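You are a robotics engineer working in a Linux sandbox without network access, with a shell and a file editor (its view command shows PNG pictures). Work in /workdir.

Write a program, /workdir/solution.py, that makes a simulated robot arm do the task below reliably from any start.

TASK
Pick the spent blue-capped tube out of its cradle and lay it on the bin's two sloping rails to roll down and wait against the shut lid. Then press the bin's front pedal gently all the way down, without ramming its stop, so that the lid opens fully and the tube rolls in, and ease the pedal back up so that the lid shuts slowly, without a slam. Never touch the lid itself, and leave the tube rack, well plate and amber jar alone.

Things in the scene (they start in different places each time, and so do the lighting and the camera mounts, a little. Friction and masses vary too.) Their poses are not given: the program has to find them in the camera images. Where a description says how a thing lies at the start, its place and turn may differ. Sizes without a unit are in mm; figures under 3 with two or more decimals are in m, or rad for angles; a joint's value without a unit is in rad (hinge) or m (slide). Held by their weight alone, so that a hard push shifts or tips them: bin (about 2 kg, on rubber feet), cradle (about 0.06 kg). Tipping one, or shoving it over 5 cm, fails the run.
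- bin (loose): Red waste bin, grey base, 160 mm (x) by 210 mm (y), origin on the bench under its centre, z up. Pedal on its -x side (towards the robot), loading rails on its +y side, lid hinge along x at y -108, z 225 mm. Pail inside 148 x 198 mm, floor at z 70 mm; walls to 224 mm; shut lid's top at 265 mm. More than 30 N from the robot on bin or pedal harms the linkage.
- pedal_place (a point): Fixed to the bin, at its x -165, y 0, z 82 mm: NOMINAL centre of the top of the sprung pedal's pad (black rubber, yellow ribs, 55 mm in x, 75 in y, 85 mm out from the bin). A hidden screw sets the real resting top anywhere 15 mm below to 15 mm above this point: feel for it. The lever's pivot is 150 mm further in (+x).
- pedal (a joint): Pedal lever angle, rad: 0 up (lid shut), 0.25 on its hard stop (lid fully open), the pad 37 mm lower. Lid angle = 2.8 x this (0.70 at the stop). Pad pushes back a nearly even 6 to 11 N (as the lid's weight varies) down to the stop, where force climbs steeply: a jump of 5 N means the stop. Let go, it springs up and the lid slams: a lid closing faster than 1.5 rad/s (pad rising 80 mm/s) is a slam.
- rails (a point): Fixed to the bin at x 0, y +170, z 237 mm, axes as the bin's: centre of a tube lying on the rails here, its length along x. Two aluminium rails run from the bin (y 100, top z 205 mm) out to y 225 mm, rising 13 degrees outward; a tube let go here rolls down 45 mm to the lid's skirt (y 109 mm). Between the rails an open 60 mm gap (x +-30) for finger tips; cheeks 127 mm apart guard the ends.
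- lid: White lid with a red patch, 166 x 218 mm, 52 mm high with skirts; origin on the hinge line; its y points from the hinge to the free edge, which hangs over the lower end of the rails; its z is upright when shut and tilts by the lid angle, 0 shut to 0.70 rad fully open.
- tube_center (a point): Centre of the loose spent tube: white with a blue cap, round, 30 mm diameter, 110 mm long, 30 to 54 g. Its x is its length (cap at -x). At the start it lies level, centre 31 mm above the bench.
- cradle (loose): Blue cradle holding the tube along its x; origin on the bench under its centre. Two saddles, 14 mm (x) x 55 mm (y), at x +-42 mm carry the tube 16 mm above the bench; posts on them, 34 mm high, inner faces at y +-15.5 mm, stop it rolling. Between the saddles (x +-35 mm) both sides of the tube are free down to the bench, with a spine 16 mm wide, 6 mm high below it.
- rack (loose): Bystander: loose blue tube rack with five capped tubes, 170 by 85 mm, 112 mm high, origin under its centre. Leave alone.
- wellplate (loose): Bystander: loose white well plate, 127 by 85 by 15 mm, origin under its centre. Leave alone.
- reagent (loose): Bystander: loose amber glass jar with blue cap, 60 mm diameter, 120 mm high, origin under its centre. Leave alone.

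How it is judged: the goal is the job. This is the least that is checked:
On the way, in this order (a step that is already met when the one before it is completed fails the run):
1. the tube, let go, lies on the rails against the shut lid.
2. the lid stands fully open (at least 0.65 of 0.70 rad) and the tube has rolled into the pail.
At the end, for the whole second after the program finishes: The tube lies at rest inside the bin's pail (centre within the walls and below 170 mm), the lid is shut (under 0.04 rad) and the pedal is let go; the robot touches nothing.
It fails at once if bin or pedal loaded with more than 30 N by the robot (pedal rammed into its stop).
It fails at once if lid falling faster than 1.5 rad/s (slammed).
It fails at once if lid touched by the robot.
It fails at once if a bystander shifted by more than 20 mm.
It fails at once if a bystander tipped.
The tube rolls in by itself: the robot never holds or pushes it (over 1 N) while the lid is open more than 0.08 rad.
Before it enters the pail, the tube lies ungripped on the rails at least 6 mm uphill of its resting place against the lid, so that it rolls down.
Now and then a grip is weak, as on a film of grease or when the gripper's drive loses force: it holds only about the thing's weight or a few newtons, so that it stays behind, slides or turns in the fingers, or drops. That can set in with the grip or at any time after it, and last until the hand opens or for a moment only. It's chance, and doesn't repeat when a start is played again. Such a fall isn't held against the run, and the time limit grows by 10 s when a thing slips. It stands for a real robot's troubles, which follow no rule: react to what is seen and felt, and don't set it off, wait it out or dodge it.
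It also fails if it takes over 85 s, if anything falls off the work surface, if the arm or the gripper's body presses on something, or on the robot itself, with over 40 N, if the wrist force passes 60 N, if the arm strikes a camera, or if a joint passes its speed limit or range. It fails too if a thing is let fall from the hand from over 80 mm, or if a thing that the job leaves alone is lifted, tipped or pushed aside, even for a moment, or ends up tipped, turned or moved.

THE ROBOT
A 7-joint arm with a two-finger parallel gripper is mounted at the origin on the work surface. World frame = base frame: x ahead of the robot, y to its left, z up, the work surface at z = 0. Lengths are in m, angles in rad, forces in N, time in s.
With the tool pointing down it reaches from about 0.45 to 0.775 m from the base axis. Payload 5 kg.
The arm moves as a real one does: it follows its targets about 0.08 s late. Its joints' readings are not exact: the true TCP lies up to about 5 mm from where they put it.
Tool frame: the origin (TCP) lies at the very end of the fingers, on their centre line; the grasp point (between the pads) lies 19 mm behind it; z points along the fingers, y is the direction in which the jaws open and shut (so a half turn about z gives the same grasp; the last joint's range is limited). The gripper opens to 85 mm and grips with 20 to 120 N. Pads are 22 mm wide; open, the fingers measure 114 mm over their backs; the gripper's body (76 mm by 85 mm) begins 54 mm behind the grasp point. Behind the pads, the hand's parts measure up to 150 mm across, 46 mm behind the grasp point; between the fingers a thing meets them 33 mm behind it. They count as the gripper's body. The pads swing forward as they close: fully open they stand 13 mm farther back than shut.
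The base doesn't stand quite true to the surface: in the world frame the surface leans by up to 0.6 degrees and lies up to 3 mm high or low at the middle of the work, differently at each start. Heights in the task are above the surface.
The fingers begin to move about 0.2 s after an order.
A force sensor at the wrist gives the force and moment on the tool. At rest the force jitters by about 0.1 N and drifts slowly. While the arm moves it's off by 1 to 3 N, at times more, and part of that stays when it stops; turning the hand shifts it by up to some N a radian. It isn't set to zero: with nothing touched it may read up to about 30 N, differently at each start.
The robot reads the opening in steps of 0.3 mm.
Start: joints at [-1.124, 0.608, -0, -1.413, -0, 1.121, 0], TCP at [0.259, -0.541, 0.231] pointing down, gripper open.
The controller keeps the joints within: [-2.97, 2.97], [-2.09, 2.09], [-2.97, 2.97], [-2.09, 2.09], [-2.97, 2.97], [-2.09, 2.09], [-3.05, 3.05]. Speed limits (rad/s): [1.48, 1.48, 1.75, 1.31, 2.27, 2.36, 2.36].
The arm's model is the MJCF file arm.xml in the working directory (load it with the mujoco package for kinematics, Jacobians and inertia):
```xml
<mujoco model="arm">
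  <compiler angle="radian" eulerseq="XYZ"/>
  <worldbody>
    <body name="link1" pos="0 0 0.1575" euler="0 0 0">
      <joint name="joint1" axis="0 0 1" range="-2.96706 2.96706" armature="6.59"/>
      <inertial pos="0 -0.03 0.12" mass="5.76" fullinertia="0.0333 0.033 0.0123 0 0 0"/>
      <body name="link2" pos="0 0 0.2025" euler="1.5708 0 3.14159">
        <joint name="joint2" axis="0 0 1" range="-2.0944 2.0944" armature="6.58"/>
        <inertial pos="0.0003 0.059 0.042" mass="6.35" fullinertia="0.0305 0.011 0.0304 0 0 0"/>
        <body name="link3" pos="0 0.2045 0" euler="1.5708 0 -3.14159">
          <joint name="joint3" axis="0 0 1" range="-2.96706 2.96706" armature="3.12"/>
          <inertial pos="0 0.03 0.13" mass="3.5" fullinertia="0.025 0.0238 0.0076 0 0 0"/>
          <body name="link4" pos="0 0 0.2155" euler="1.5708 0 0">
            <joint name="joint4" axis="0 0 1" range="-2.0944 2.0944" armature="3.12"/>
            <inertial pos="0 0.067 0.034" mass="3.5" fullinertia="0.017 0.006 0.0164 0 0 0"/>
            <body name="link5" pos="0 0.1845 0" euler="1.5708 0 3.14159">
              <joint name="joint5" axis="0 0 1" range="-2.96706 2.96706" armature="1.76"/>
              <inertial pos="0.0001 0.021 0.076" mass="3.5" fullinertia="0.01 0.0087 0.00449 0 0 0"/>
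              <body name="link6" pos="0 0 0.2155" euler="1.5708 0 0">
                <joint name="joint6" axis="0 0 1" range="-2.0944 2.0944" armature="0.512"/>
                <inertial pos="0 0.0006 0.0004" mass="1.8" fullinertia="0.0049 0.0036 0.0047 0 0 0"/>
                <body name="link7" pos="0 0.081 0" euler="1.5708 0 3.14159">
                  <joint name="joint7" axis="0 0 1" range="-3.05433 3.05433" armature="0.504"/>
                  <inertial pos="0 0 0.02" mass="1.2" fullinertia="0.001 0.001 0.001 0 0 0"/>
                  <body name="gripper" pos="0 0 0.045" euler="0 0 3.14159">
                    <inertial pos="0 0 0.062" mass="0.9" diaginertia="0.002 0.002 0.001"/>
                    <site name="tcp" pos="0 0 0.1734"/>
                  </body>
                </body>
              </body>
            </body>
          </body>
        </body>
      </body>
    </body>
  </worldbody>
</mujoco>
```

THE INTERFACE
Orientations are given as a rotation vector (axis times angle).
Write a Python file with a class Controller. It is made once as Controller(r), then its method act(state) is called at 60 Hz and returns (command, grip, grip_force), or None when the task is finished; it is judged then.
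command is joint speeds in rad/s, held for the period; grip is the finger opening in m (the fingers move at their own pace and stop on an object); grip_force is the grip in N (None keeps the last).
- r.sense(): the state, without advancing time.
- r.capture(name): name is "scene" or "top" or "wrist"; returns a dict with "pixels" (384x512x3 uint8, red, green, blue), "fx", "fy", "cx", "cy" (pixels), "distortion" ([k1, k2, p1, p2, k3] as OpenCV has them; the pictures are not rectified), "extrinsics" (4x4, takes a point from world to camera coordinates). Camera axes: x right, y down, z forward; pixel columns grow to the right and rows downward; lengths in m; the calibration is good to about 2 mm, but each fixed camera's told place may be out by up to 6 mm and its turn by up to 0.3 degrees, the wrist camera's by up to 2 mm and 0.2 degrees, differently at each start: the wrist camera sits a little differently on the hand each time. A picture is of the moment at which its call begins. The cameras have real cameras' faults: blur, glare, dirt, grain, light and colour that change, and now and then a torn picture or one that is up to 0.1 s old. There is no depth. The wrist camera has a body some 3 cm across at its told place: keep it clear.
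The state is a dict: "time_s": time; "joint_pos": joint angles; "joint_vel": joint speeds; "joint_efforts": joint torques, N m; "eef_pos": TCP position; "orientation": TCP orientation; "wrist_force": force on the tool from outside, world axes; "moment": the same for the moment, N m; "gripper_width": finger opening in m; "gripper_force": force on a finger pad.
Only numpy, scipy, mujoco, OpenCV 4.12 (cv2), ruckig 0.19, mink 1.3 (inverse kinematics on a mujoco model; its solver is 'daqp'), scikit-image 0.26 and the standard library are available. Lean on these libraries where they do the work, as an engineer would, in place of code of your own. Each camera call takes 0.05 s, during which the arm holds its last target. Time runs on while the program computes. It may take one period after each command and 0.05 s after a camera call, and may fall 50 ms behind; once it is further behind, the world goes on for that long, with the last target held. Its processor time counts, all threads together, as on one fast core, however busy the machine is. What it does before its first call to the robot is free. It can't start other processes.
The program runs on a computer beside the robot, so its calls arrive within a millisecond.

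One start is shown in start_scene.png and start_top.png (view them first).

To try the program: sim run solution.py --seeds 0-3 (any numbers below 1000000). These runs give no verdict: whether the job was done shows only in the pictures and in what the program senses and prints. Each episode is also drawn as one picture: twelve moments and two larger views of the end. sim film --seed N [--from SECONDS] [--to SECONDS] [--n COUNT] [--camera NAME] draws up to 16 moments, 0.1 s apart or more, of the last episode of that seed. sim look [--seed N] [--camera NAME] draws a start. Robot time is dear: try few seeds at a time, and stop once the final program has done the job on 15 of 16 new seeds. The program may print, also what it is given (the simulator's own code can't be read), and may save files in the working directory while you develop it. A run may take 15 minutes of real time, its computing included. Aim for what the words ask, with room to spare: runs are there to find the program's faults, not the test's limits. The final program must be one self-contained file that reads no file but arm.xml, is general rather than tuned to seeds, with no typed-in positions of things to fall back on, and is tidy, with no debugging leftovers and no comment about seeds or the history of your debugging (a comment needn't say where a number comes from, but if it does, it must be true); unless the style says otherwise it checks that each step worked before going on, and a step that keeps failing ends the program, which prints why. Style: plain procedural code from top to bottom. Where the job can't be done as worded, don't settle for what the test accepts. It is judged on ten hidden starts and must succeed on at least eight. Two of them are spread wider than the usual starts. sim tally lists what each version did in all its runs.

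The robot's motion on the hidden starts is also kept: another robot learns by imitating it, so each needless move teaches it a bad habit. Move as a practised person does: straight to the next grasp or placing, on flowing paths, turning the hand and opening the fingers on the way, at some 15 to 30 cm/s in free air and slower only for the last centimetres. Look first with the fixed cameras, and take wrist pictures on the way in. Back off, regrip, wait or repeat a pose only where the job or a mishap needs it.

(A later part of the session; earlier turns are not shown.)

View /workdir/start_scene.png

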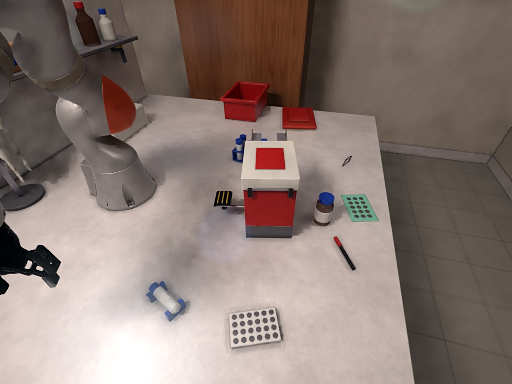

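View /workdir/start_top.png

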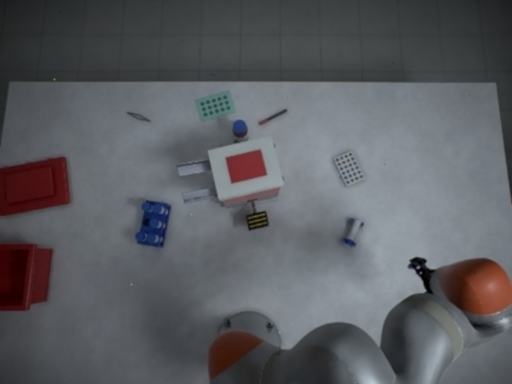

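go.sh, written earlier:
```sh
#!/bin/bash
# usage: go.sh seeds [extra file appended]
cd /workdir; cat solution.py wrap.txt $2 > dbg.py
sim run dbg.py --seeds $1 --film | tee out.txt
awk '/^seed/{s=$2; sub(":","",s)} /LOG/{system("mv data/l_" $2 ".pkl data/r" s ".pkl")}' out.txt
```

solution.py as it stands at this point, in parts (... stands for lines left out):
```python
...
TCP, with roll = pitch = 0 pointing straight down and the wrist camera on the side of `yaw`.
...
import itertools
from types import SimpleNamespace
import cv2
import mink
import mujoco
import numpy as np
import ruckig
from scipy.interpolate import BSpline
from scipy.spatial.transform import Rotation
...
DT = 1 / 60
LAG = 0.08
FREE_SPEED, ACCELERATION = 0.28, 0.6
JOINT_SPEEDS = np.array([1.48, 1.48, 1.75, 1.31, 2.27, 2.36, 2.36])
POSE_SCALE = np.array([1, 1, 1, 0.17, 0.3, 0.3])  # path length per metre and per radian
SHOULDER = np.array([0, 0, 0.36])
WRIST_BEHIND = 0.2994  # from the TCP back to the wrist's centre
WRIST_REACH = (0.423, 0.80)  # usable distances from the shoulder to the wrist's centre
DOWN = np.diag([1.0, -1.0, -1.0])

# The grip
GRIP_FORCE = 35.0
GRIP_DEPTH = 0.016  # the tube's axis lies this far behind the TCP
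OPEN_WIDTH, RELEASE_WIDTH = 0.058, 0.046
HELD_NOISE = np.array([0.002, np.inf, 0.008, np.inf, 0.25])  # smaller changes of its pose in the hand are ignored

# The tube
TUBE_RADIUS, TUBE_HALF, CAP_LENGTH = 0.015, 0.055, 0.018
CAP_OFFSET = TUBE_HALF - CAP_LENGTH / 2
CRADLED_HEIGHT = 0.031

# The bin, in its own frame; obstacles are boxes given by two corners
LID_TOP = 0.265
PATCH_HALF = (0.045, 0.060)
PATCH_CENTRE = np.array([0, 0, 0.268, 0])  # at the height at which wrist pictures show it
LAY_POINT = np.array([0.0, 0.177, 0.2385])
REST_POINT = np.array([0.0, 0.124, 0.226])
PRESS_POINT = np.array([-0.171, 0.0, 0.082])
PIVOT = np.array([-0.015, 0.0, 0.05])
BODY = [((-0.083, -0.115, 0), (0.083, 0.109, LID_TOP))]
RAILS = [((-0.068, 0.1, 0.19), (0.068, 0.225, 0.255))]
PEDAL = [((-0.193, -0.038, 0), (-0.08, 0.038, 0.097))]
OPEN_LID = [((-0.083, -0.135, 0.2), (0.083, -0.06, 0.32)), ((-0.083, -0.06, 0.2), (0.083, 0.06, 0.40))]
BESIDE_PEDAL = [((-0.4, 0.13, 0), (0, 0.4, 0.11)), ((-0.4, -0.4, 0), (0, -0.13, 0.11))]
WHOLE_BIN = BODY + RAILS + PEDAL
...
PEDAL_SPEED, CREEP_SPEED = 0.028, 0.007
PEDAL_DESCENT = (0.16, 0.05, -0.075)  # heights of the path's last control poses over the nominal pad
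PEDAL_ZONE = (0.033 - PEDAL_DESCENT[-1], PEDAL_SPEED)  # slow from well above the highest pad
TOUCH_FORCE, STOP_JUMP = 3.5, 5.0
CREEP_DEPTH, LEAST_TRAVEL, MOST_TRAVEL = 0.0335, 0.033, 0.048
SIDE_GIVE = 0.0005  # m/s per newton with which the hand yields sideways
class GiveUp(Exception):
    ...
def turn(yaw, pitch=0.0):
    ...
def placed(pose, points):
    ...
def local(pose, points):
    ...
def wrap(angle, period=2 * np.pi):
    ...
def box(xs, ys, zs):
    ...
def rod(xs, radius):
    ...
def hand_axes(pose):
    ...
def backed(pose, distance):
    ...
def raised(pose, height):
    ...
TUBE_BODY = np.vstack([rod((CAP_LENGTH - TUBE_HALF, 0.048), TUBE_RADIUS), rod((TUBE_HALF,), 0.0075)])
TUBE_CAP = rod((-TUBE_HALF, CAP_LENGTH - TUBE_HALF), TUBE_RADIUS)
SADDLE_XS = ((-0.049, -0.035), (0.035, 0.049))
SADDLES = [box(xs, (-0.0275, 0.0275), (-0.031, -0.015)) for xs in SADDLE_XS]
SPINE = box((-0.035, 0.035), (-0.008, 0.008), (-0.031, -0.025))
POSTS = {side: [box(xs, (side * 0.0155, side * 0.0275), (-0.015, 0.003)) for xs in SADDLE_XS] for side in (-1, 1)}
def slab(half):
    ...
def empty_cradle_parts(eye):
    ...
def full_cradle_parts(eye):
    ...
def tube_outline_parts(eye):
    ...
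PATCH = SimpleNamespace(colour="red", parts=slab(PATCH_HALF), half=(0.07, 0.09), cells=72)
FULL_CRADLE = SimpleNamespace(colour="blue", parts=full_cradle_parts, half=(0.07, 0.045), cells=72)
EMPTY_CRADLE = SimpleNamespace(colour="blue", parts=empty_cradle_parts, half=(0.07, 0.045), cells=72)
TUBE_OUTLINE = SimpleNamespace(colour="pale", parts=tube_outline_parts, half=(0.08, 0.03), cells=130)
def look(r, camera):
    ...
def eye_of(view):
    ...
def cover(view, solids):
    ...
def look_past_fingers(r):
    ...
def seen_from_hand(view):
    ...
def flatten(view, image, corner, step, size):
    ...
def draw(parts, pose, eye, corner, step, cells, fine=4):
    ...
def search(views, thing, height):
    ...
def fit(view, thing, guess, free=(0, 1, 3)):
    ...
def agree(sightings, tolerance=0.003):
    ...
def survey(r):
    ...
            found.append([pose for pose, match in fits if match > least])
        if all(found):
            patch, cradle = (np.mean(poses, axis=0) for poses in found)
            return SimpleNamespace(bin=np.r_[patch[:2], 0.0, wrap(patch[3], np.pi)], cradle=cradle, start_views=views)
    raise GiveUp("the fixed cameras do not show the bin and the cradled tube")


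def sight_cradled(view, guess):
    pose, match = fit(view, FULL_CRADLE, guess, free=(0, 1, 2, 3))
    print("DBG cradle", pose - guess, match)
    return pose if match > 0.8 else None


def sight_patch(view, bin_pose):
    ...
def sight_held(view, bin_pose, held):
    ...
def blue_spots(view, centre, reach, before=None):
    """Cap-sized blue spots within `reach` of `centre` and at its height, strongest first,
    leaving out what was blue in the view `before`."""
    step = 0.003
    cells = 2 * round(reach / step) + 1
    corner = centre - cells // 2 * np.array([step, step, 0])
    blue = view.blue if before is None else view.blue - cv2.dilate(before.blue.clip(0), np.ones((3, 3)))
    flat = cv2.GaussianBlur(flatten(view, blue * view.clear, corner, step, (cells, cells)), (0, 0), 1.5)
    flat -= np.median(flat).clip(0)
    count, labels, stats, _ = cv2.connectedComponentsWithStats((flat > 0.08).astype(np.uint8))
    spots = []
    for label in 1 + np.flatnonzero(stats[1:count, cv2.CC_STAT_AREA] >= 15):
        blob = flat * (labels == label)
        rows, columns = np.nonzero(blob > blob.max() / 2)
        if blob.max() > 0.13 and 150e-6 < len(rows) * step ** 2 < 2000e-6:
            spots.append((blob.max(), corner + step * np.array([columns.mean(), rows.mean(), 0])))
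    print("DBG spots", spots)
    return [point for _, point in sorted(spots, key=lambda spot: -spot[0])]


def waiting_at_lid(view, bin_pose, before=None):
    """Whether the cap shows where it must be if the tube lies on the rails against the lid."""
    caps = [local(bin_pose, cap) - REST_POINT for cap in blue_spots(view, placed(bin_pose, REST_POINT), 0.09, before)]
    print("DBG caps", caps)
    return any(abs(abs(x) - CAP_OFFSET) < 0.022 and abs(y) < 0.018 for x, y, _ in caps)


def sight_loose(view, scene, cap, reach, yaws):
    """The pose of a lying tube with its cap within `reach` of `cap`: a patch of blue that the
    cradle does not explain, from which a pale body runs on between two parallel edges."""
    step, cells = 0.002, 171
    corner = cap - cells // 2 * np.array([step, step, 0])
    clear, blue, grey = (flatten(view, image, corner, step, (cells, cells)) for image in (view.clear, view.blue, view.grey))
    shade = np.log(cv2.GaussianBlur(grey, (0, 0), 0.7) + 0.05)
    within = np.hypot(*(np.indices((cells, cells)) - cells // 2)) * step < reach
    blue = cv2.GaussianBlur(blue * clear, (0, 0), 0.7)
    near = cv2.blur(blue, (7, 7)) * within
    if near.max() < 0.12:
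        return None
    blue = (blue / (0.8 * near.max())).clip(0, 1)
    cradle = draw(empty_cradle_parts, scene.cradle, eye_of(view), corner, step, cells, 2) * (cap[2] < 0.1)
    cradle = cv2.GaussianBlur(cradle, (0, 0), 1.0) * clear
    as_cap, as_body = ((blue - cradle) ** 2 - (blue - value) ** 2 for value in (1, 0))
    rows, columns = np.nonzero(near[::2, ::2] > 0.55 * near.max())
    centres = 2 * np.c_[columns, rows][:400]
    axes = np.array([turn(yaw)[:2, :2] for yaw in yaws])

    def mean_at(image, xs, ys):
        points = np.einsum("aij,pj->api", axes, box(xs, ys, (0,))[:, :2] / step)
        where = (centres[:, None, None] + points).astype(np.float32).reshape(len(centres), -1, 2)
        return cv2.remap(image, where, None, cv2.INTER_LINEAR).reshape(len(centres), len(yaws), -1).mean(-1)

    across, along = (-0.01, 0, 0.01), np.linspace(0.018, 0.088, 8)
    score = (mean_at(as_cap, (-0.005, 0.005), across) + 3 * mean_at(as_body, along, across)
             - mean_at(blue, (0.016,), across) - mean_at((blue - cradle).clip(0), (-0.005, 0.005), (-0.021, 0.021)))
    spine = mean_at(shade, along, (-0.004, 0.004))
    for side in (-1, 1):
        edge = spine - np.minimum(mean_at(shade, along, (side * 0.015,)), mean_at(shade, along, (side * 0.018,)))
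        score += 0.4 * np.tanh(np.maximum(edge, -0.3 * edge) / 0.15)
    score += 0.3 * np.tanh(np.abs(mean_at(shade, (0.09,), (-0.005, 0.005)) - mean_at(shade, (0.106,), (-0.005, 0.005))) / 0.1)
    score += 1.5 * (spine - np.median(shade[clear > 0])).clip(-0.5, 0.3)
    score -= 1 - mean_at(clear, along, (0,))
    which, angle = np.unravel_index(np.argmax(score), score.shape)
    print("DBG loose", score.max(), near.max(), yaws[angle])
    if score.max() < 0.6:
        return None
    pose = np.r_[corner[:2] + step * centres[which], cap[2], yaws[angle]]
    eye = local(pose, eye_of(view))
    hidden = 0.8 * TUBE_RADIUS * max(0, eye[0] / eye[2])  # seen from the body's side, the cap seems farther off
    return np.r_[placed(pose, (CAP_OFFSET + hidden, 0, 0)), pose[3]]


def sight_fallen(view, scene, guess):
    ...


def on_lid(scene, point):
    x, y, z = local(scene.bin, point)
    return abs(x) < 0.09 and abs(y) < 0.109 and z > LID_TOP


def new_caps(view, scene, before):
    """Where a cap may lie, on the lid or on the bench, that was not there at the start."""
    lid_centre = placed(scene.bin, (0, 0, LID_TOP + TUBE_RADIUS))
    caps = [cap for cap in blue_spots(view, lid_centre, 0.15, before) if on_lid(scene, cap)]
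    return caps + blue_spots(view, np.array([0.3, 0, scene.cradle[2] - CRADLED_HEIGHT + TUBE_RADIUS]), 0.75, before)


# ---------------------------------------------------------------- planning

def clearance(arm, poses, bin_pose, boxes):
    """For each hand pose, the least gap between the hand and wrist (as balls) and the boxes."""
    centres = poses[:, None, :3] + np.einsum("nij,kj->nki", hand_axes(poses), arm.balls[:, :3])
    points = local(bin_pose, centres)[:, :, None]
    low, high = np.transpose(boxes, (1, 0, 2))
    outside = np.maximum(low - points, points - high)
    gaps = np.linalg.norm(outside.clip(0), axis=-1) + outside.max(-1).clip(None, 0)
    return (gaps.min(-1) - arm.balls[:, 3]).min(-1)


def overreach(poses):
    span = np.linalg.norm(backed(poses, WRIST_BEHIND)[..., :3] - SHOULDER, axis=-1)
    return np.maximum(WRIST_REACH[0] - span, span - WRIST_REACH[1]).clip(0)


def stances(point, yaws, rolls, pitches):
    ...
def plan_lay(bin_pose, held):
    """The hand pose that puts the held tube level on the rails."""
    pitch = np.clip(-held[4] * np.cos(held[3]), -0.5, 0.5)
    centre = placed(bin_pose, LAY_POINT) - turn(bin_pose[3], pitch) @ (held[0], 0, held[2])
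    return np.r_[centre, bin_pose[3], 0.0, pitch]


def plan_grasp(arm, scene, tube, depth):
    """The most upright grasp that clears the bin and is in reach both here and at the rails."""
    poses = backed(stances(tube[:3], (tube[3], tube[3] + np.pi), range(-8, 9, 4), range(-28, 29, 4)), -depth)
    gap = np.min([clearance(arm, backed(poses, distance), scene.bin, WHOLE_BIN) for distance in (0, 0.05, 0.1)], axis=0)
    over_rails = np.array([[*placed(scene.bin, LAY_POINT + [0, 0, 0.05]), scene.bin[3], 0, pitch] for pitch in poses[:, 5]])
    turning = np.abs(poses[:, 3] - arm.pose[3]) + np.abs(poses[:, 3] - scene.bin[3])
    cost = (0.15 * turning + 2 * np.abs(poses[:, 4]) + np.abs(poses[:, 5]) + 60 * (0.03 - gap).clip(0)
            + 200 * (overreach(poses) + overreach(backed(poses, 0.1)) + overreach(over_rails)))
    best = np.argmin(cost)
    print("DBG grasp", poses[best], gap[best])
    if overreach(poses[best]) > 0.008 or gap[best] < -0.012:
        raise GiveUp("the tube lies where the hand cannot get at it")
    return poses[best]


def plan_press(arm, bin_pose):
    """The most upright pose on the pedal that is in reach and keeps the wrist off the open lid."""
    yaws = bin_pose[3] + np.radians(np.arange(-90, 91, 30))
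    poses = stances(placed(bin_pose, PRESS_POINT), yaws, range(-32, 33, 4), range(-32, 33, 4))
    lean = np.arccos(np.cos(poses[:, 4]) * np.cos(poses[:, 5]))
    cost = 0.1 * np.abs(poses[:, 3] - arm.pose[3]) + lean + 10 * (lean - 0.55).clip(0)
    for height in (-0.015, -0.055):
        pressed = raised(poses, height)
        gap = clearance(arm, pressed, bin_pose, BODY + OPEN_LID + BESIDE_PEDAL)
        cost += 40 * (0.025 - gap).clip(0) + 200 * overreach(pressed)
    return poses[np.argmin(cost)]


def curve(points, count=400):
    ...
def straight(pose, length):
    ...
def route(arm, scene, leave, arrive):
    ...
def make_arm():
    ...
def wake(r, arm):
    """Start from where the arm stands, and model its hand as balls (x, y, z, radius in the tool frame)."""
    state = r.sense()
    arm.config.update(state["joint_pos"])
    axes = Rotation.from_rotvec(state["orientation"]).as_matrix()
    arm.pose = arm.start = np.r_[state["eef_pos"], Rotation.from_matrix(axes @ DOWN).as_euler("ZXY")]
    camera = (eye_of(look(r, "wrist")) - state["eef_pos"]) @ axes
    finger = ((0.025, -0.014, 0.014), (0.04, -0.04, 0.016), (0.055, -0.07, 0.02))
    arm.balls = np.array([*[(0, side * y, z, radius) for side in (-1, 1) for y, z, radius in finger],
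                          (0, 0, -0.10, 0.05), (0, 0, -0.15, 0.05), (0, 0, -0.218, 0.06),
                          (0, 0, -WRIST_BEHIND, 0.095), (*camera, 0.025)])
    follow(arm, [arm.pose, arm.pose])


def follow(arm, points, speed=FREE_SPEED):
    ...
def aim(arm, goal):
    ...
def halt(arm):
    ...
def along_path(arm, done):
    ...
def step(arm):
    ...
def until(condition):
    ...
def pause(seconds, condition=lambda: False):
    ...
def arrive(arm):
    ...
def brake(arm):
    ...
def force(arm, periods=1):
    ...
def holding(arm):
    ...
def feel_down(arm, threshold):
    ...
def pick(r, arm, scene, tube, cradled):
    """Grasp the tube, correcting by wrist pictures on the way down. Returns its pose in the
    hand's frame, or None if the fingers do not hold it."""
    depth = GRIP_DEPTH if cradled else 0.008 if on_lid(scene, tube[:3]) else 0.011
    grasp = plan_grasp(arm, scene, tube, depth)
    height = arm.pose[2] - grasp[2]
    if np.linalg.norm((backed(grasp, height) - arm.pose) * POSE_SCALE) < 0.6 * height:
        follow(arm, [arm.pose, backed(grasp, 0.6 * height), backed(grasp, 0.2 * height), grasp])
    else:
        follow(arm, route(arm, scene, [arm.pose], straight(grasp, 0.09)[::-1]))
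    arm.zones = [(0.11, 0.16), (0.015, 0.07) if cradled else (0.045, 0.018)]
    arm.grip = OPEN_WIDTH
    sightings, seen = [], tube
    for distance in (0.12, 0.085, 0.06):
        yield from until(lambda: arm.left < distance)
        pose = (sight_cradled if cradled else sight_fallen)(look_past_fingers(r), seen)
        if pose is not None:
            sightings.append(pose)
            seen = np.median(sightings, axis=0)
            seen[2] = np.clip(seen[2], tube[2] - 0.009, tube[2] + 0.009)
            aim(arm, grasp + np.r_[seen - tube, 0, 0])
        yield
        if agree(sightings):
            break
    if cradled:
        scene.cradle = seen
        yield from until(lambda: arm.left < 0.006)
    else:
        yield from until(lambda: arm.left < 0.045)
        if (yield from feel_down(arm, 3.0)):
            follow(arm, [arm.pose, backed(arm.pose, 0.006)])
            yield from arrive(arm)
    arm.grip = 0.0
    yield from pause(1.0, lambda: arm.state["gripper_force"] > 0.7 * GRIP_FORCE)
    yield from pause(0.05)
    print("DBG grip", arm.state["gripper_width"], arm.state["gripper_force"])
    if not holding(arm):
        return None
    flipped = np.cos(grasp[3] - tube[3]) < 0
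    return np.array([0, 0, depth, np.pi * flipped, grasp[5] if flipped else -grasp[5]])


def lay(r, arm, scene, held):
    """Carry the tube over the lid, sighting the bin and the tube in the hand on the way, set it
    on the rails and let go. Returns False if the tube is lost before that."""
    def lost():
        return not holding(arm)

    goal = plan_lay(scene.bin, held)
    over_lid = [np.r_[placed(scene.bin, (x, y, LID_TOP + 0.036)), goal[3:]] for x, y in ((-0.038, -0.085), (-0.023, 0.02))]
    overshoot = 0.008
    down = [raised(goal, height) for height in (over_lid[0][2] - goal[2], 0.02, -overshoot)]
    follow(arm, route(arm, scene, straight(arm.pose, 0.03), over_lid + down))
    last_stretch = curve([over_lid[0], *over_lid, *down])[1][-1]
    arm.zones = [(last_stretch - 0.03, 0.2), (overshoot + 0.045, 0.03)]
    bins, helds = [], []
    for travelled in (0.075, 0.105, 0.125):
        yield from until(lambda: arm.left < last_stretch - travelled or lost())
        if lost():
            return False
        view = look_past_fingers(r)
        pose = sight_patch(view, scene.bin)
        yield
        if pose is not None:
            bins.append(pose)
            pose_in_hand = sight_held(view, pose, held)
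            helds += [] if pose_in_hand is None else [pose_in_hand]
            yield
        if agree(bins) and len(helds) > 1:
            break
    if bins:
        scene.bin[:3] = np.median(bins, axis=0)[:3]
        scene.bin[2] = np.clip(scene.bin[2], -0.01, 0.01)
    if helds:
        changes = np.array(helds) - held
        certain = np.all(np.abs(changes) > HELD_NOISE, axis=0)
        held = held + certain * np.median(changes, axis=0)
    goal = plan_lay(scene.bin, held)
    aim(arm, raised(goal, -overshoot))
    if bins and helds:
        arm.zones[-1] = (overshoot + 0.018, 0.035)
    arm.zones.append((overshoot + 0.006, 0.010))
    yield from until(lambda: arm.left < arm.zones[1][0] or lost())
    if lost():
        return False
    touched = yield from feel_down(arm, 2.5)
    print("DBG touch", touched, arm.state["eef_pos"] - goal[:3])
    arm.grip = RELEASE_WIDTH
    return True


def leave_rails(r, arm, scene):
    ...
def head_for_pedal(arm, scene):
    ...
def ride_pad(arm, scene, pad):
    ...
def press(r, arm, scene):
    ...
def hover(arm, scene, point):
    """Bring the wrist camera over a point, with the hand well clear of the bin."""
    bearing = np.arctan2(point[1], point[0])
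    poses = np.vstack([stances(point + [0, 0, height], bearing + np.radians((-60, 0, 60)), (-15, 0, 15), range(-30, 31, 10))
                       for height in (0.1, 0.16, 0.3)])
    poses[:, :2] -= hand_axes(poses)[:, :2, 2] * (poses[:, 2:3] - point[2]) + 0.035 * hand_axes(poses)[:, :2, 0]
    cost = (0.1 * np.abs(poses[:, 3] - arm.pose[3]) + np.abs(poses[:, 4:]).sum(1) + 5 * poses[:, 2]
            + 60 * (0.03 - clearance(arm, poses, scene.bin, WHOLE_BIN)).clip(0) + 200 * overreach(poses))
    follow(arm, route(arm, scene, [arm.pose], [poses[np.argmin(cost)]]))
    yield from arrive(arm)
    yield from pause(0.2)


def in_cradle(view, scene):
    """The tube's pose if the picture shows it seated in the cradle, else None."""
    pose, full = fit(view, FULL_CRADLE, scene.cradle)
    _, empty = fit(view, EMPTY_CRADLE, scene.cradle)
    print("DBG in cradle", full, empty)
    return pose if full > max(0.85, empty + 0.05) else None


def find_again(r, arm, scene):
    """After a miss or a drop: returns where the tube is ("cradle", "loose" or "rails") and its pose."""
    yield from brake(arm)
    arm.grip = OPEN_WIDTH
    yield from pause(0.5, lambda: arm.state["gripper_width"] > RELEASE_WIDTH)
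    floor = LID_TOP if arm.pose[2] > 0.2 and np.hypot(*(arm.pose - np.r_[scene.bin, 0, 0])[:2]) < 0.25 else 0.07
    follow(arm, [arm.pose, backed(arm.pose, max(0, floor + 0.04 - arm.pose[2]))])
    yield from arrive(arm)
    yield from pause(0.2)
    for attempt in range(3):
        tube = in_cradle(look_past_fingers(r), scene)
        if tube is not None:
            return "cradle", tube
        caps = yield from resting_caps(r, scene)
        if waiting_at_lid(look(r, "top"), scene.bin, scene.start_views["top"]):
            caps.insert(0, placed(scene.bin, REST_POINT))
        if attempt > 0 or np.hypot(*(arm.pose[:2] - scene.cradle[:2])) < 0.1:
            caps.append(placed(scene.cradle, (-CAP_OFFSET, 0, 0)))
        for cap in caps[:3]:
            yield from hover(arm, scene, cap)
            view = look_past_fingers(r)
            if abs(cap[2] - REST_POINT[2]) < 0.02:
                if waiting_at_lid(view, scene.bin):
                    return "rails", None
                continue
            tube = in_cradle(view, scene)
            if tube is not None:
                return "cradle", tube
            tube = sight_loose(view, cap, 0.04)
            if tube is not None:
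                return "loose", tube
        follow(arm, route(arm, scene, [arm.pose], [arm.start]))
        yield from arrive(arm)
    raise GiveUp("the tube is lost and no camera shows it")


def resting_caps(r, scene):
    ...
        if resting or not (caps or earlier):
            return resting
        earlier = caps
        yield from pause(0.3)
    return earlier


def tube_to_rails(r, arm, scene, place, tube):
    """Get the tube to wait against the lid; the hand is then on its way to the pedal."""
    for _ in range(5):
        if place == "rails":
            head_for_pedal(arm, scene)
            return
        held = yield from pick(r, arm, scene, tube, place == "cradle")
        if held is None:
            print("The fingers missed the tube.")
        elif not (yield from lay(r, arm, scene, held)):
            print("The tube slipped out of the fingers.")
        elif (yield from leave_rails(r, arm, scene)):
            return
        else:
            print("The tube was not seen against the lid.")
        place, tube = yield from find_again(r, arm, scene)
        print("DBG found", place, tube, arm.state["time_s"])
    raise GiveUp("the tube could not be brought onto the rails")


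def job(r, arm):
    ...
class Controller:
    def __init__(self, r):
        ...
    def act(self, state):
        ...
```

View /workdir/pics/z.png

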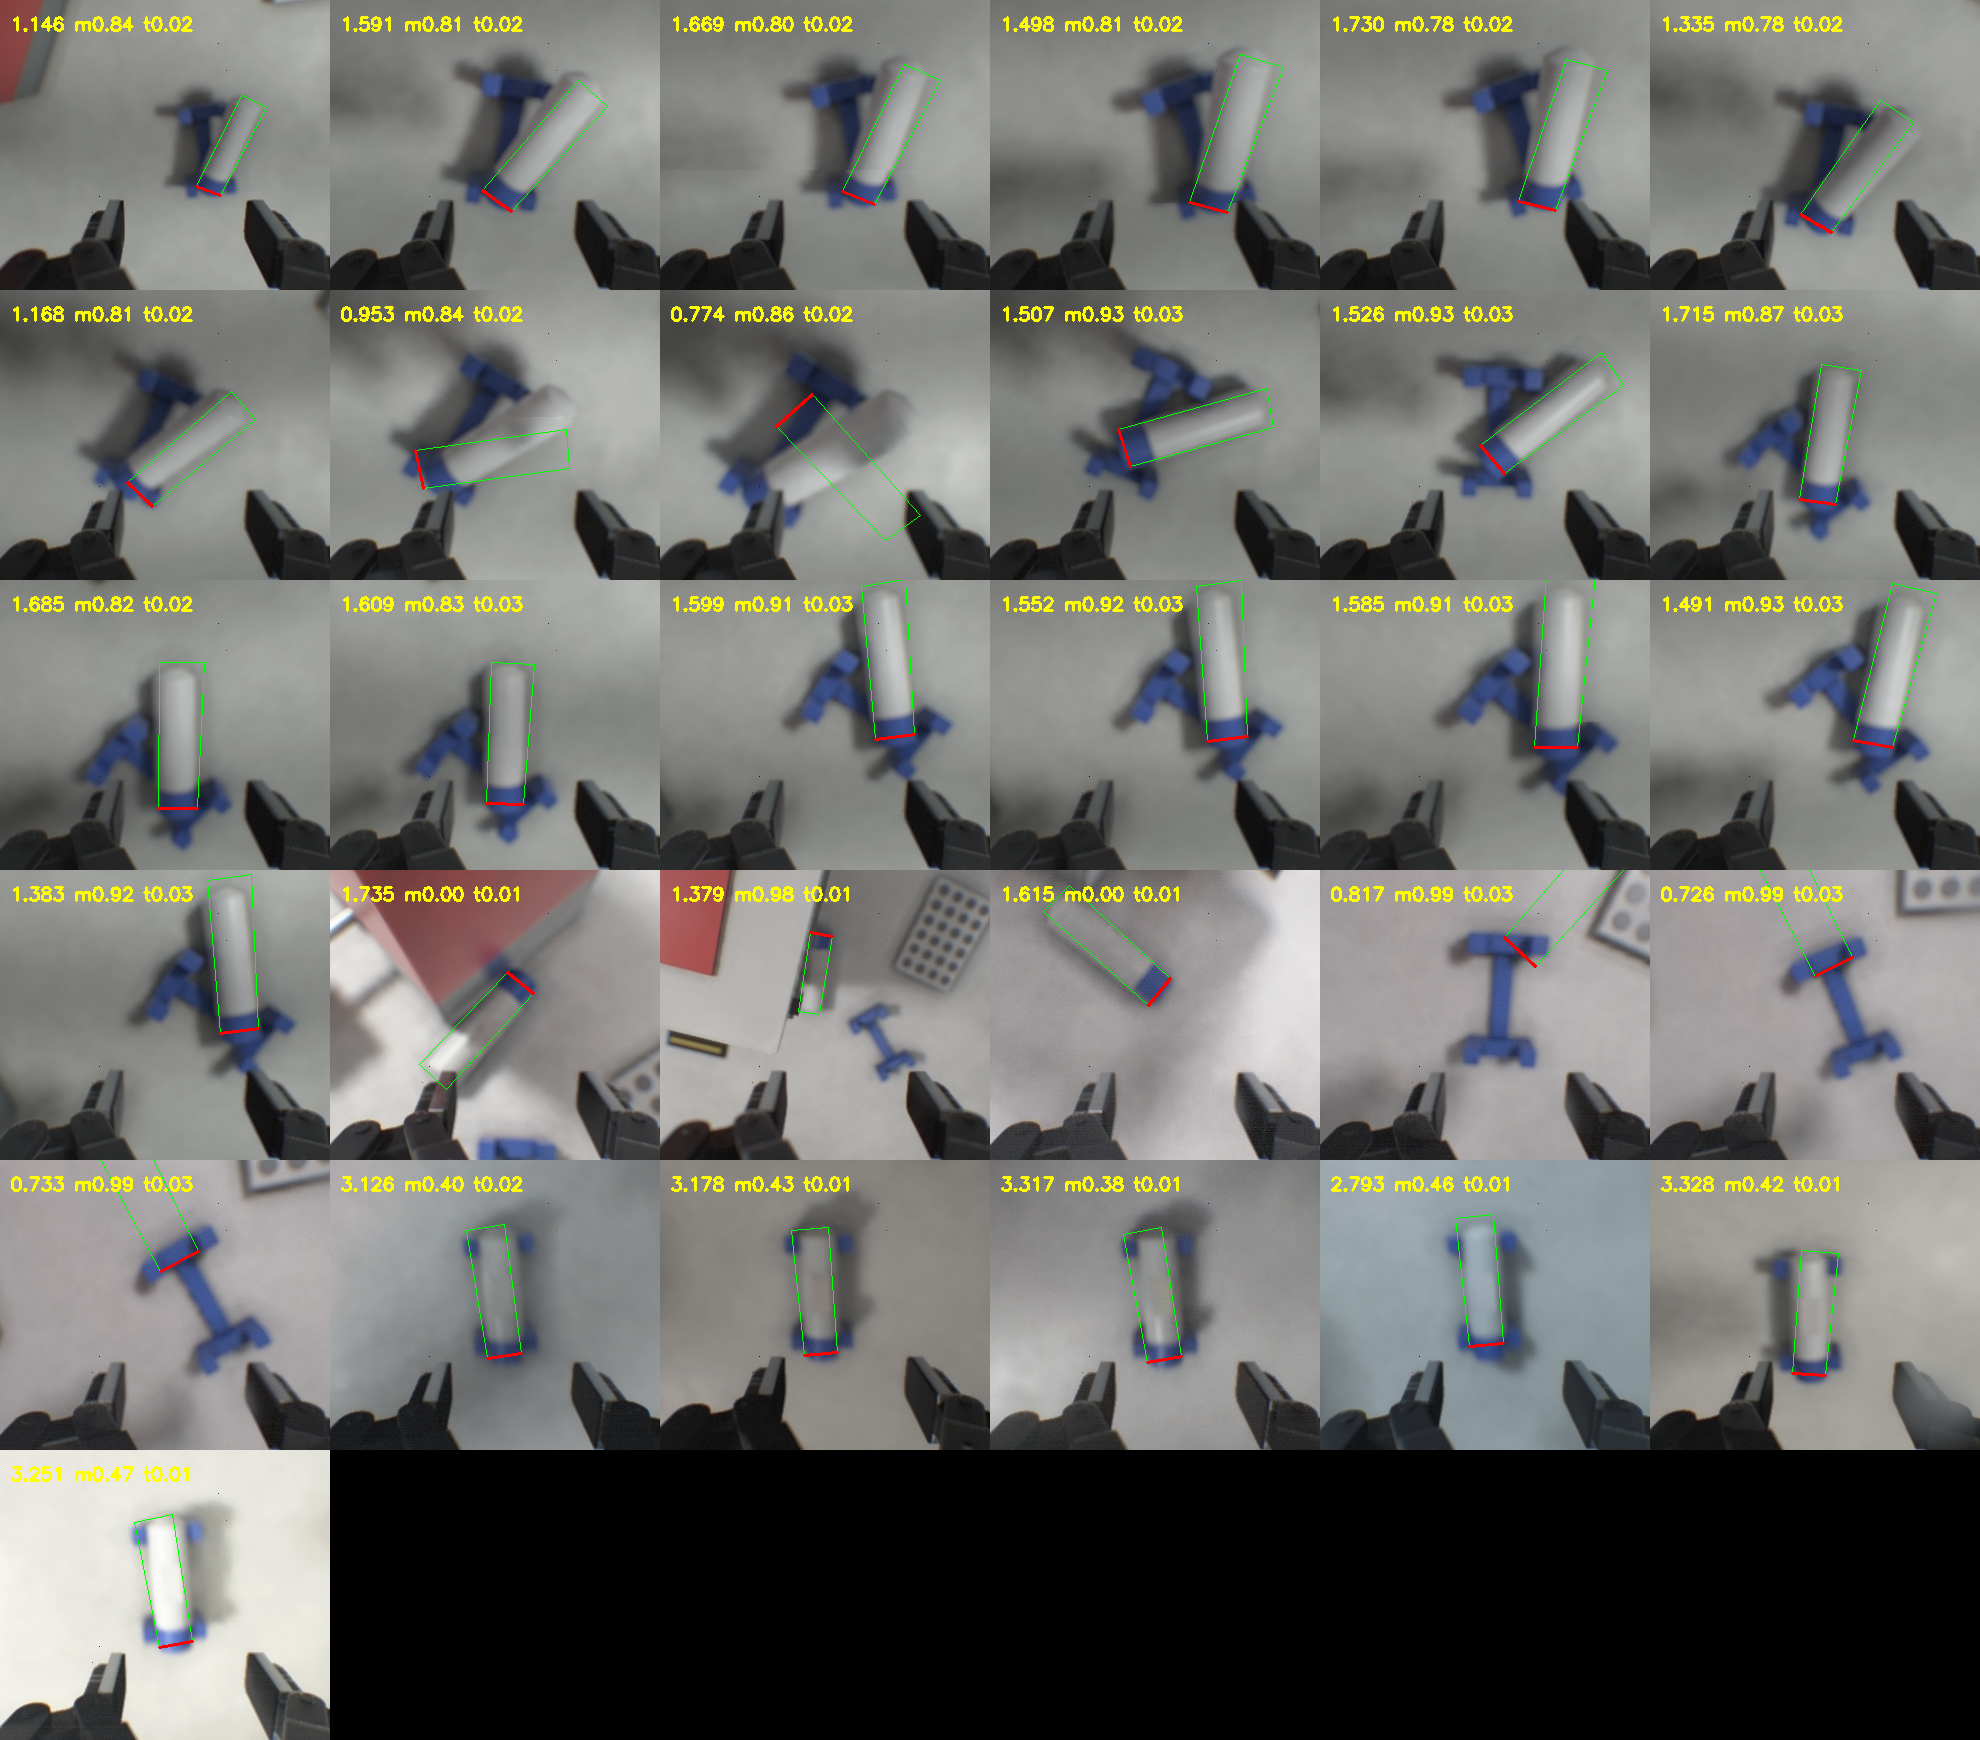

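```bash
cd /workdir; python - <<'E'
exec(open('ed.py').read())
rep("if score.max() < 0.6:","if score.max() < 1.0:")
rep('''def sight_cradled(view, guess):''','''def sight_cradled(view, guess):''')
# spots
rep('''    """Cap-sized blue spots within `reach` of `centre` and at its height, strongest first,
    leaving out what was blue in the view `before`."""''','''    """(Strength, place) of each cap-sized blue spot around `centre` and at its height,
    leaving out what was blue in the view `before`."""''')
rep('''    return [point for _, point in sorted(spots, key=lambda spot: -spot[0])]''','''    return spots''')
rep("- REST_POINT for cap in blue_spots(","- REST_POINT for _, cap in blue_spots(")
a=s.index("def new_caps(");b=s.index("# ---------------------------------------------------------------- planning")
s=s[:a]+'''def bench_height(scene):
    return scene.cradle[2] - CRADLED_HEIGHT


def new_caps(r, scene):
    """Where the fixed cameras show new blue, on the lid or on the bench away from the cradle; likeliest first."""
    lid_centre = placed(scene.bin, (0, 0, LID_TOP + TUBE_RADIUS))
    bench_centre = np.array([0.3, 0, bench_height(scene) + TUBE_RADIUS])
    spots = []
    for camera, before in scene.start_views.items():
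        view = look(r, camera)
        view.clear -= cover(view, [placed(scene.cradle, box((-0.06, 0.06), (-0.036, 0.036), (-0.031, 0.01)))])
        on_top = [spot for spot in blue_spots(view, lid_centre, 0.15, before) if on_lid(scene, spot[1])]
        view.clear *= 1 - cover(view, [placed(scene.bin, box(*np.transpose(BODY[0])))])
        spots += on_top + blue_spots(view, bench_centre, 0.75, before)
    return [cap for strength, cap in sorted(spots, key=lambda spot: -spot[0]) if strength > 0.2]


def sight_near(view, scene, point):
    """What a wrist picture shows around a point: ("cradle" or "loose", the tube's pose), or None."""
    reach = 0.04
    if np.linalg.norm(point - scene.cradle[:3]) < 0.15:
        (full, with_tube), (empty, without) = (fit(view, thing, scene.cradle) for thing in (FULL_CRADLE, EMPTY_CRADLE))
        print("DBG in cradle", with_tube, without)
        if with_tube > max(0.85, without + 0.05):
            return "cradle", full
        if without > 0.7:
            scene.cradle = empty
        if np.linalg.norm(point - scene.cradle[:3]) < 0.03:
            point, reach = point - [0, 0, 0.005], 0.085
    tube = sight_loose(view, scene, point, reach, np.radians(np.arange(-180, 180, 4)))
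    if tube is None:
        return None
    if not on_lid(scene, tube[:3]):
        tube[2] = bench_height(scene) + (0.025 if over_cradle(scene, tube) else TUBE_RADIUS)
    return "loose", tube


def over_cradle(scene, tube):
    axis = local(scene.cradle, placed(tube, box(np.linspace(-0.05, 0.05, 11), (0,), (0,))))
    return np.any(np.all(np.abs(axis[:, :2]) < (0.045, 0.015), axis=1))


'''+s[b:]
a=s.index("def clearance(");b=s.index("def overreach(")
s=s[:a]+'''def clearance(balls, poses, frame, boxes):
    """For each hand pose, the least gap between balls (x, y, z, radius in the tool frame) and boxes in `frame`."""
    centres = poses[:, None, :3] + np.einsum("nij,kj->nki", hand_axes(poses), balls[:, :3])
    points = local(frame, centres)[:, :, None]
    low, high = np.transpose(boxes, (1, 0, 2))
    outside = np.maximum(low - points, points - high)
    gaps = np.linalg.norm(outside.clip(0), axis=-1) + outside.max(-1).clip(None, 0)
    return (gaps.min(-1) - balls[:, 3]).min(-1)


'''+s[b:]
s=s.replace("clearance(arm, ","clearance(arm.balls, ")
a=s.index("def plan_grasp(");b=s.index("def plan_press(")
s=s[:a]+'''def plan_grasp(arm, scene, tube, cradled):
    """The most upright and central grasp that clears the bin and the cradle and is in reach,
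    both here and at the rails."""
    offsets, roll = ((0.0,), 8) if cradled else ((0.0, -0.007, 0.007, -0.014, 0.014), 16)
    poses = np.vstack([stances(placed(tube, (offset, 0, 0)), (tube[3], tube[3] + np.pi), range(-roll, roll + 1, 4), range(-32, 33, 4))
                       for offset in offsets])
    cost = 20 * np.linalg.norm(poses[:, :3] - tube[:3], axis=1)
    depth = np.full(len(poses), GRIP_DEPTH)
    if not cradled:
        room = 0.008 if on_lid(scene, tube[:3]) else tube[2] - bench_height(scene) - 0.003
        depth = np.minimum(depth, room - 0.028 * np.abs(poses[:, 4]) - 0.008 * np.abs(poses[:, 5]))
        cost += 100 * (0.007 - depth).clip(0)
    poses = backed(poses, -depth[:, None])
    gap = np.min([clearance(arm.balls, backed(poses, distance), scene.bin, WHOLE_BIN) for distance in (0, 0.05, 0.1)], axis=0)
    cost += 60 * (0.035 - gap).clip(0) + 200 * (0.003 - clearance(FINGER_SWEEP, poses, scene.cradle, CRADLE_ENDS)).clip(0)
    over_rails = np.tile(np.r_[placed(scene.bin, LAY_POINT + [0, 0, 0.05]), scene.bin[3], 0, 0], (len(poses), 1))
    over_rails[:, 5] = poses[:, 5]
    cost += 200 * (overreach(poses) + overreach(backed(poses, 0.1)) + overreach(over_rails))
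    turning = np.abs(poses[:, 3] - arm.pose[3]) + np.abs(poses[:, 3] - scene.bin[3])
    best = np.argmin(cost + 0.15 * turning + 2 * np.abs(poses[:, 4]) + np.abs(poses[:, 5]))
    print("DBG grasp", poses[best], gap[best], depth[best])
    if overreach(poses[best]) > 0.008 or gap[best] < -0.008:
        raise GiveUp("the tube lies where the hand cannot get at it")
    return poses[best]


'''+s[b:]
rep("CRADLED_HEIGHT = 0.031\n","CRADLED_HEIGHT = 0.031\nCRADLE_ENDS = [((x - 0.007, -0.0275, -0.031), (x + 0.007, 0.0275, 0.003)) for x in (-0.042, 0.042)]  # about the tube's centre\n")
rep("OPEN_WIDTH, RELEASE_WIDTH = 0.058, 0.046\n","OPEN_WIDTH, RELEASE_WIDTH = 0.056, 0.046\nFINGER_SWEEP = np.array([(x, y, -0.006, 0.005) for x in (-0.007, 0.007) for y in (-0.031, -0.02, 0.02, 0.031)])  # as balls\n")
rep("finger = ((0.025, -0.014, 0.014), (0.04, -0.04, 0.016), (0.055, -0.07, 0.02))","finger = ((0.027, -0.014, 0.012), (0.034, -0.038, 0.014), (0.045, -0.064, 0.02))")
rep("""    depth = GRIP_DEPTH if cradled else 0.008 if on_lid(scene, tube[:3]) else 0.011
    grasp = plan_grasp(arm, scene, tube, depth)
""","""    grasp = plan_grasp(arm, scene, tube, cradled)
""")
rep("""        pose = (sight_cradled if cradled else sight_fallen)(look_past_fingers(r), seen)
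""","""        view = look_past_fingers(r)
        pose = sight_cradled(view, seen) if cradled else sight_fallen(view, scene, seen)
""")
rep("""    return np.array([0, 0, depth, np.pi * flipped, grasp[5] if flipped else -grasp[5]])""",
"""    return np.r_[(tube[:3] - grasp[:3]) @ hand_axes(grasp) @ DOWN, np.pi * flipped, grasp[5] if flipped else -grasp[5]]""")
rep("pitch = np.clip(-held[4] * np.cos(held[3]), -0.5, 0.5)","pitch = np.clip(-held[4] * np.cos(held[3]), -0.56, 0.56)")
rep("""            bins.append(pose)
""","""            bins.append(pose)
            scene.bin[:3] = np.median(bins, axis=0)[:3].clip((-1, -1, -0.012), (1, 1, 0.012))
""")
rep("""    if bins:
        scene.bin[:3] = np.median(bins, axis=0)[:3]
        scene.bin[2] = np.clip(scene.bin[2], -0.01, 0.01)
""","")
rep("for height in (0.1, 0.16, 0.3)])","for height in (0.14, 0.2, 0.3)])")
rep("+ 0.035 * hand_axes(poses)","+ 0.04 * hand_axes(poses)")
a=s.index("def in_cradle(");b=s.index("def tube_to_rails(")
s=s[:a]+'''def settled_caps(r, scene):
    """`new_caps`, once the likeliest one has stopped moving."""
    caps = new_caps(r, scene)
    for _ in range(15):
        yield from pause(0.25)
        earlier, caps = caps, new_caps(r, scene)
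        if not (earlier or caps) or (caps and any(np.linalg.norm(caps[0] - cap) < 0.003 for cap in earlier)):
            break
    return caps


def find_again(r, arm, scene):
    """After a miss or a drop: returns where the tube is ("cradle", "loose" or "rails") and its pose."""
    arm.grip = OPEN_WIDTH
    yield from brake(arm)
    yield from pause(0.5, lambda: arm.state["gripper_width"] > RELEASE_WIDTH)
    if arm.pose[2] < 0.09:
        follow(arm, [arm.pose, backed(arm.pose, 0.12 - arm.pose[2])])
        yield from arrive(arm)
    yield from pause(0.15)
    found = sight_near(look_past_fingers(r), scene, scene.cradle[:3])
    if found and found[0] == "cradle":
        return found
    rest = placed(scene.bin, REST_POINT)
    for attempt in range(3):
        places = (yield from settled_caps(r, scene))[:2]
        if found or (attempt > 0 and not places):
            places.insert(0, scene.cradle[:3])
        if waiting_at_lid(look(r, "top"), scene.bin, scene.start_views["top"]):
            places.insert(0, rest)
        elif np.linalg.norm(arm.pose[:3] - rest) < 0.25 or attempt > 0:
            places.append(rest)
        for place in places:
            yield from hover(arm, scene, place)
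            view = look_past_fingers(r)
            if place is rest:
                found = ("rails", None) if waiting_at_lid(view, scene.bin) else None
            else:
                found = sight_near(view, scene, place)
            if found:
                return found
        follow(arm, route(arm, scene, [arm.pose], [arm.start]))  # out of the fixed cameras' way
        yield from arrive(arm)
    raise GiveUp("the tube is lost and no camera shows it")


'''+s[b:]
save()
E
cat > d.sh <<'E'
sed "s/COND/$2/" drop.tpl > drop.txt; ./go.sh $1 drop.txt | grep -v -e 'DBG caps' -e 'spots \[\]' -e LOG -e 'DBG cradle' -e '1 run' | sed 's/np.float32//g;s/array//g'
E
sh d.sh 12 "p[2]>0.04"; sh d.sh 14 "p[2]>0.29"; sh d.sh 15 "p[2]>0.08"
```

```text
seed 12: ran (25.6 s, 0.12 s of it while the program computed)
  peaks (forces smoothed over 0.04 s; joint_speed as a share of its limit): {'wrist_N': 14.16, 'joint_speed': 0.69}
  printed:
    DBG survey [ 0.5902 -0.0114  0.     -0.1606] [ 0.4852 -0.298   0.031   0.3651]
    DBG grasp [ 0.4852 -0.298   0.015   0.3651  0.      0.    ] 0.09616492629315851 0.016
    DBG grip 0.028971 34.17433977127075
    FORCED DROP 3.7833 [ 0.4856 -0.2997  0.0418]
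    The tube slipped out of the fingers.
    DBG in cradle 0.5029930796669746 0.8431286620077287
    DBG loose 1.4087772 0.49918753 -0.13962634015954636
    DBG in cradle 0.5631178392745952 0.8535845116751362
    DBG loose 1.400953 0.51274705 -0.13962634015954636
    DBG found loose [ 0.5014 -0.3178  0.0275 -0.1396] 6.6667
    DBG grasp [ 0.5003 -0.3176  0.0115 -0.1396  0.      0.0698] 0.11122755489666566 0.016
    DBG loose 2.309115 0.48271683 0.034906585039886584
    DBG loose 2.476564 0.48135877 -6.938893903907228e-18
    DBG grip 0.029232 34.170629382133484
    DBG patch [-0.0009  0.004  -0.0022  0.0132] 0.9937195952789905
    DBG held [ 0.0041 -0.0022  0.0365  0.      0.3753] 0.9710466764676878
    DBG patch [ 0.0007 -0.0015  0.0056  0.0145] 0.9550292977217134
    DBG held [ 0.0038 -0.0021  0.0192  0.     -0.1784] 0.9743366852095612
    DBG patch [ 0.0007 -0.0006  0.004   0.0142] 0.9536270777817576
    DBG held [ 0.0035 -0.0021  0.0207  0.     -0.1411] 0.9767149249913766
    DBG touch True [ 0.     -0.      0.0107]
    DBG pad [ 0.4212  0.0185  0.0855 -1.2078 -0.1396 -0.4189]
    DBG spots [((0.41817194), ([0.5639, 0.1244, 0.2295]))]
    DBG stop True -0.00286442509759563 0.04167663176918205 8.930406177507704 [-0.      0.0001]
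    DBG let go -0.000276567935808672
    Done: the tube is in the bin and the lid is shut.
seed 12 drawn, picture: /workdir/pics/film_28_12.png
seed 14: ran (11.73 s, 0.08 s of it while the program computed)
  peaks (forces smoothed over 0.04 s; joint_speed as a share of its limit): {'wrist_N': 3.58, 'joint_speed': 0.71}
  printed:
    DBG survey [ 0.5883 -0.0069  0.      0.1837] [ 0.5631 -0.2926  0.031   0.5011]
    DBG grasp [ 0.5631 -0.2926  0.015   0.5011  0.      0.    ] 0.07371386341307812 0.016
    DBG grip 0.028971 34.23382222652435
    FORCED DROP 5.0667 [ 0.5669 -0.196   0.2912]
    The tube slipped out of the fingers.
    DBG in cradle 0.46274091405951456 0.8272430427173073
    DBG loose 0.8654451 0.4417408 -0.767944870877505
    DBG spots [((0.6789097), ([0.4621, 0.0254, 0.28  ]))]
    DBG spots [((0.6288797), ([0.4479, 0.0684, 0.28  ]))]
    DBG spots [((0.65693873), ([0.2546, 0.5015, 0.0151]))]
    DBG spots [((0.28083393), ([0.4701, 0.0955, 0.28  ]))]
    DBG spots [((0.3112444), ([0.5003, 0.1284, 0.0151]))]
    DBG spots [((0.21206114), ([0.3073, 0.7167, 0.0151]))]
    DBG spots [((0.2708933), ([0.4699, 0.0957, 0.28  ]))]
    DBG spots [((0.3014637), ([0.5   , 0.1281, 0.0151]))]
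    DBG spots [((0.2789157), ([0.4795, 0.102 , 0.226 ]))]
    DBG loose 1.7348789 0.41746256 -2.8623399732707004
    DBG found loose [ 0.4561  0.109   0.0151 -2.8623] 10.3833
    DBG grasp [ 0.4434  0.1053  0.0037  0.2793  0.     -0.0698] -0.02791111714865297 0.011441494639361815
    Stopped: the tube lies where the hand cannot get at it.
seed 14 drawn, picture: /workdir/pics/film_29_14.png
seed 15: ran (25.95 s, 0.07 s of it while the program computed)
  peaks (forces smoothed over 0.04 s; joint_speed as a share of its limit): {'wrist_N': 41.48, 'joint_speed': 0.63}
  printed:
    DBG survey [ 0.5982  0.0023  0.     -0.2267] [ 0.3797 -0.3981  0.031  -0.4443]
    DBG grasp [ 0.3797 -0.3981  0.015  -0.4443  0.      0.    ] 0.2354004377005823 0.016
    DBG grip 0.028971 34.18392062187195
    FORCED DROP 3.35 [ 0.3856 -0.3873  0.0814]
    The tube slipped out of the fingers.
    DBG in cradle 0.5886171608512064 0.9614243389868591
    DBG loose 0.49708632 0.45813635 1.3264502315156905
    DBG spots [((0.19348538), ([ 0.4879, -0.2652,  0.0093]))]
    DBG spots [((0.8462172), ([ 0.3953, -0.2677,  0.0093]))]
    DBG spots [((0.19238725), ([ 0.4883, -0.2648,  0.0093]))]
    DBG spots [((0.8450348), ([ 0.4026, -0.2529,  0.0093]))]
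    DBG spots [((0.21437344), ([ 0.4868, -0.2662,  0.0093])), ((0.26490617), ([ 0.4197, -0.2416,  0.0093]))]
    DBG spots [((0.8566476), ([ 0.4073, -0.2419,  0.0093]))]
    DBG spots [((0.24916773), ([ 0.4858, -0.2665,  0.0093])), ((0.37468815), ([ 0.4203, -0.2361,  0.0093]))]
    DBG spots [((0.8532597), ([ 0.4104, -0.2359,  0.0093]))]
    DBG spots [((0.2589931), ([ 0.4878, -0.2662,  0.0093])), ((0.40373087), ([ 0.42  , -0.2338,  0.0093]))]
    DBG spots [((0.856639), ([ 0.412 , -0.2332,  0.0093]))]
    DBG spots [((0.25371838), ([ 0.4864, -0.2678,  0.0093])), ((0.40156767), ([ 0.4198, -0.2338,  0.0093]))]
    DBG spots [((0.85693246), ([ 0.412 , -0.2332,  0.0093]))]
    DBG loose 1.8468835 0.48301607 -0.4886921905584123
    DBG found loose [ 0.4674 -0.2572  0.0093 -0.4887] 7.7167
    DBG grasp [ 0.4674 -0.2572 -0.0027 -0.4887  0.      0.    ] 0.07520642250347531 0.012
    DBG loose 1.2984587 0.3644576 -0.4886921905584123
    DBG loose 1.4270626 0.52102506 -0.4886921905584123
    DBG grip 0.029493000000000002 32.8146495250985
    DBG patch [ 0.0001  0.0037 -0.0002  0.0191] 0.998652503187365
    DBG held [0.0004 0.0022 0.0104 0.     0.2395] 0.9749908941599469
    DBG patch [ 0.0003 -0.0005 -0.0015  0.0183] 0.9987031225118841
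    DBG held [0.0009 0.0025 0.0132 0.     0.2812] 0.9774129535352882
    DBG touch True [-0.      0.      0.0116]
    DBG pad [ 0.4318  0.0442  0.081   0.2969 -0.2793  0.    ]
    DBG spots [((0.48461938), ([0.5805, 0.1389, 0.225 ]))]
    DBG stop True 0.0047982735693273965 0.04148292488845291 8.75908068783075 [-0.0001  0.0006]
    DBG let go -7.861167851479223e-05
    Done: the tube is in the bin and the lid is shut.
seed 15 drawn, picture: /workdir/pics/film_30_15.png
```

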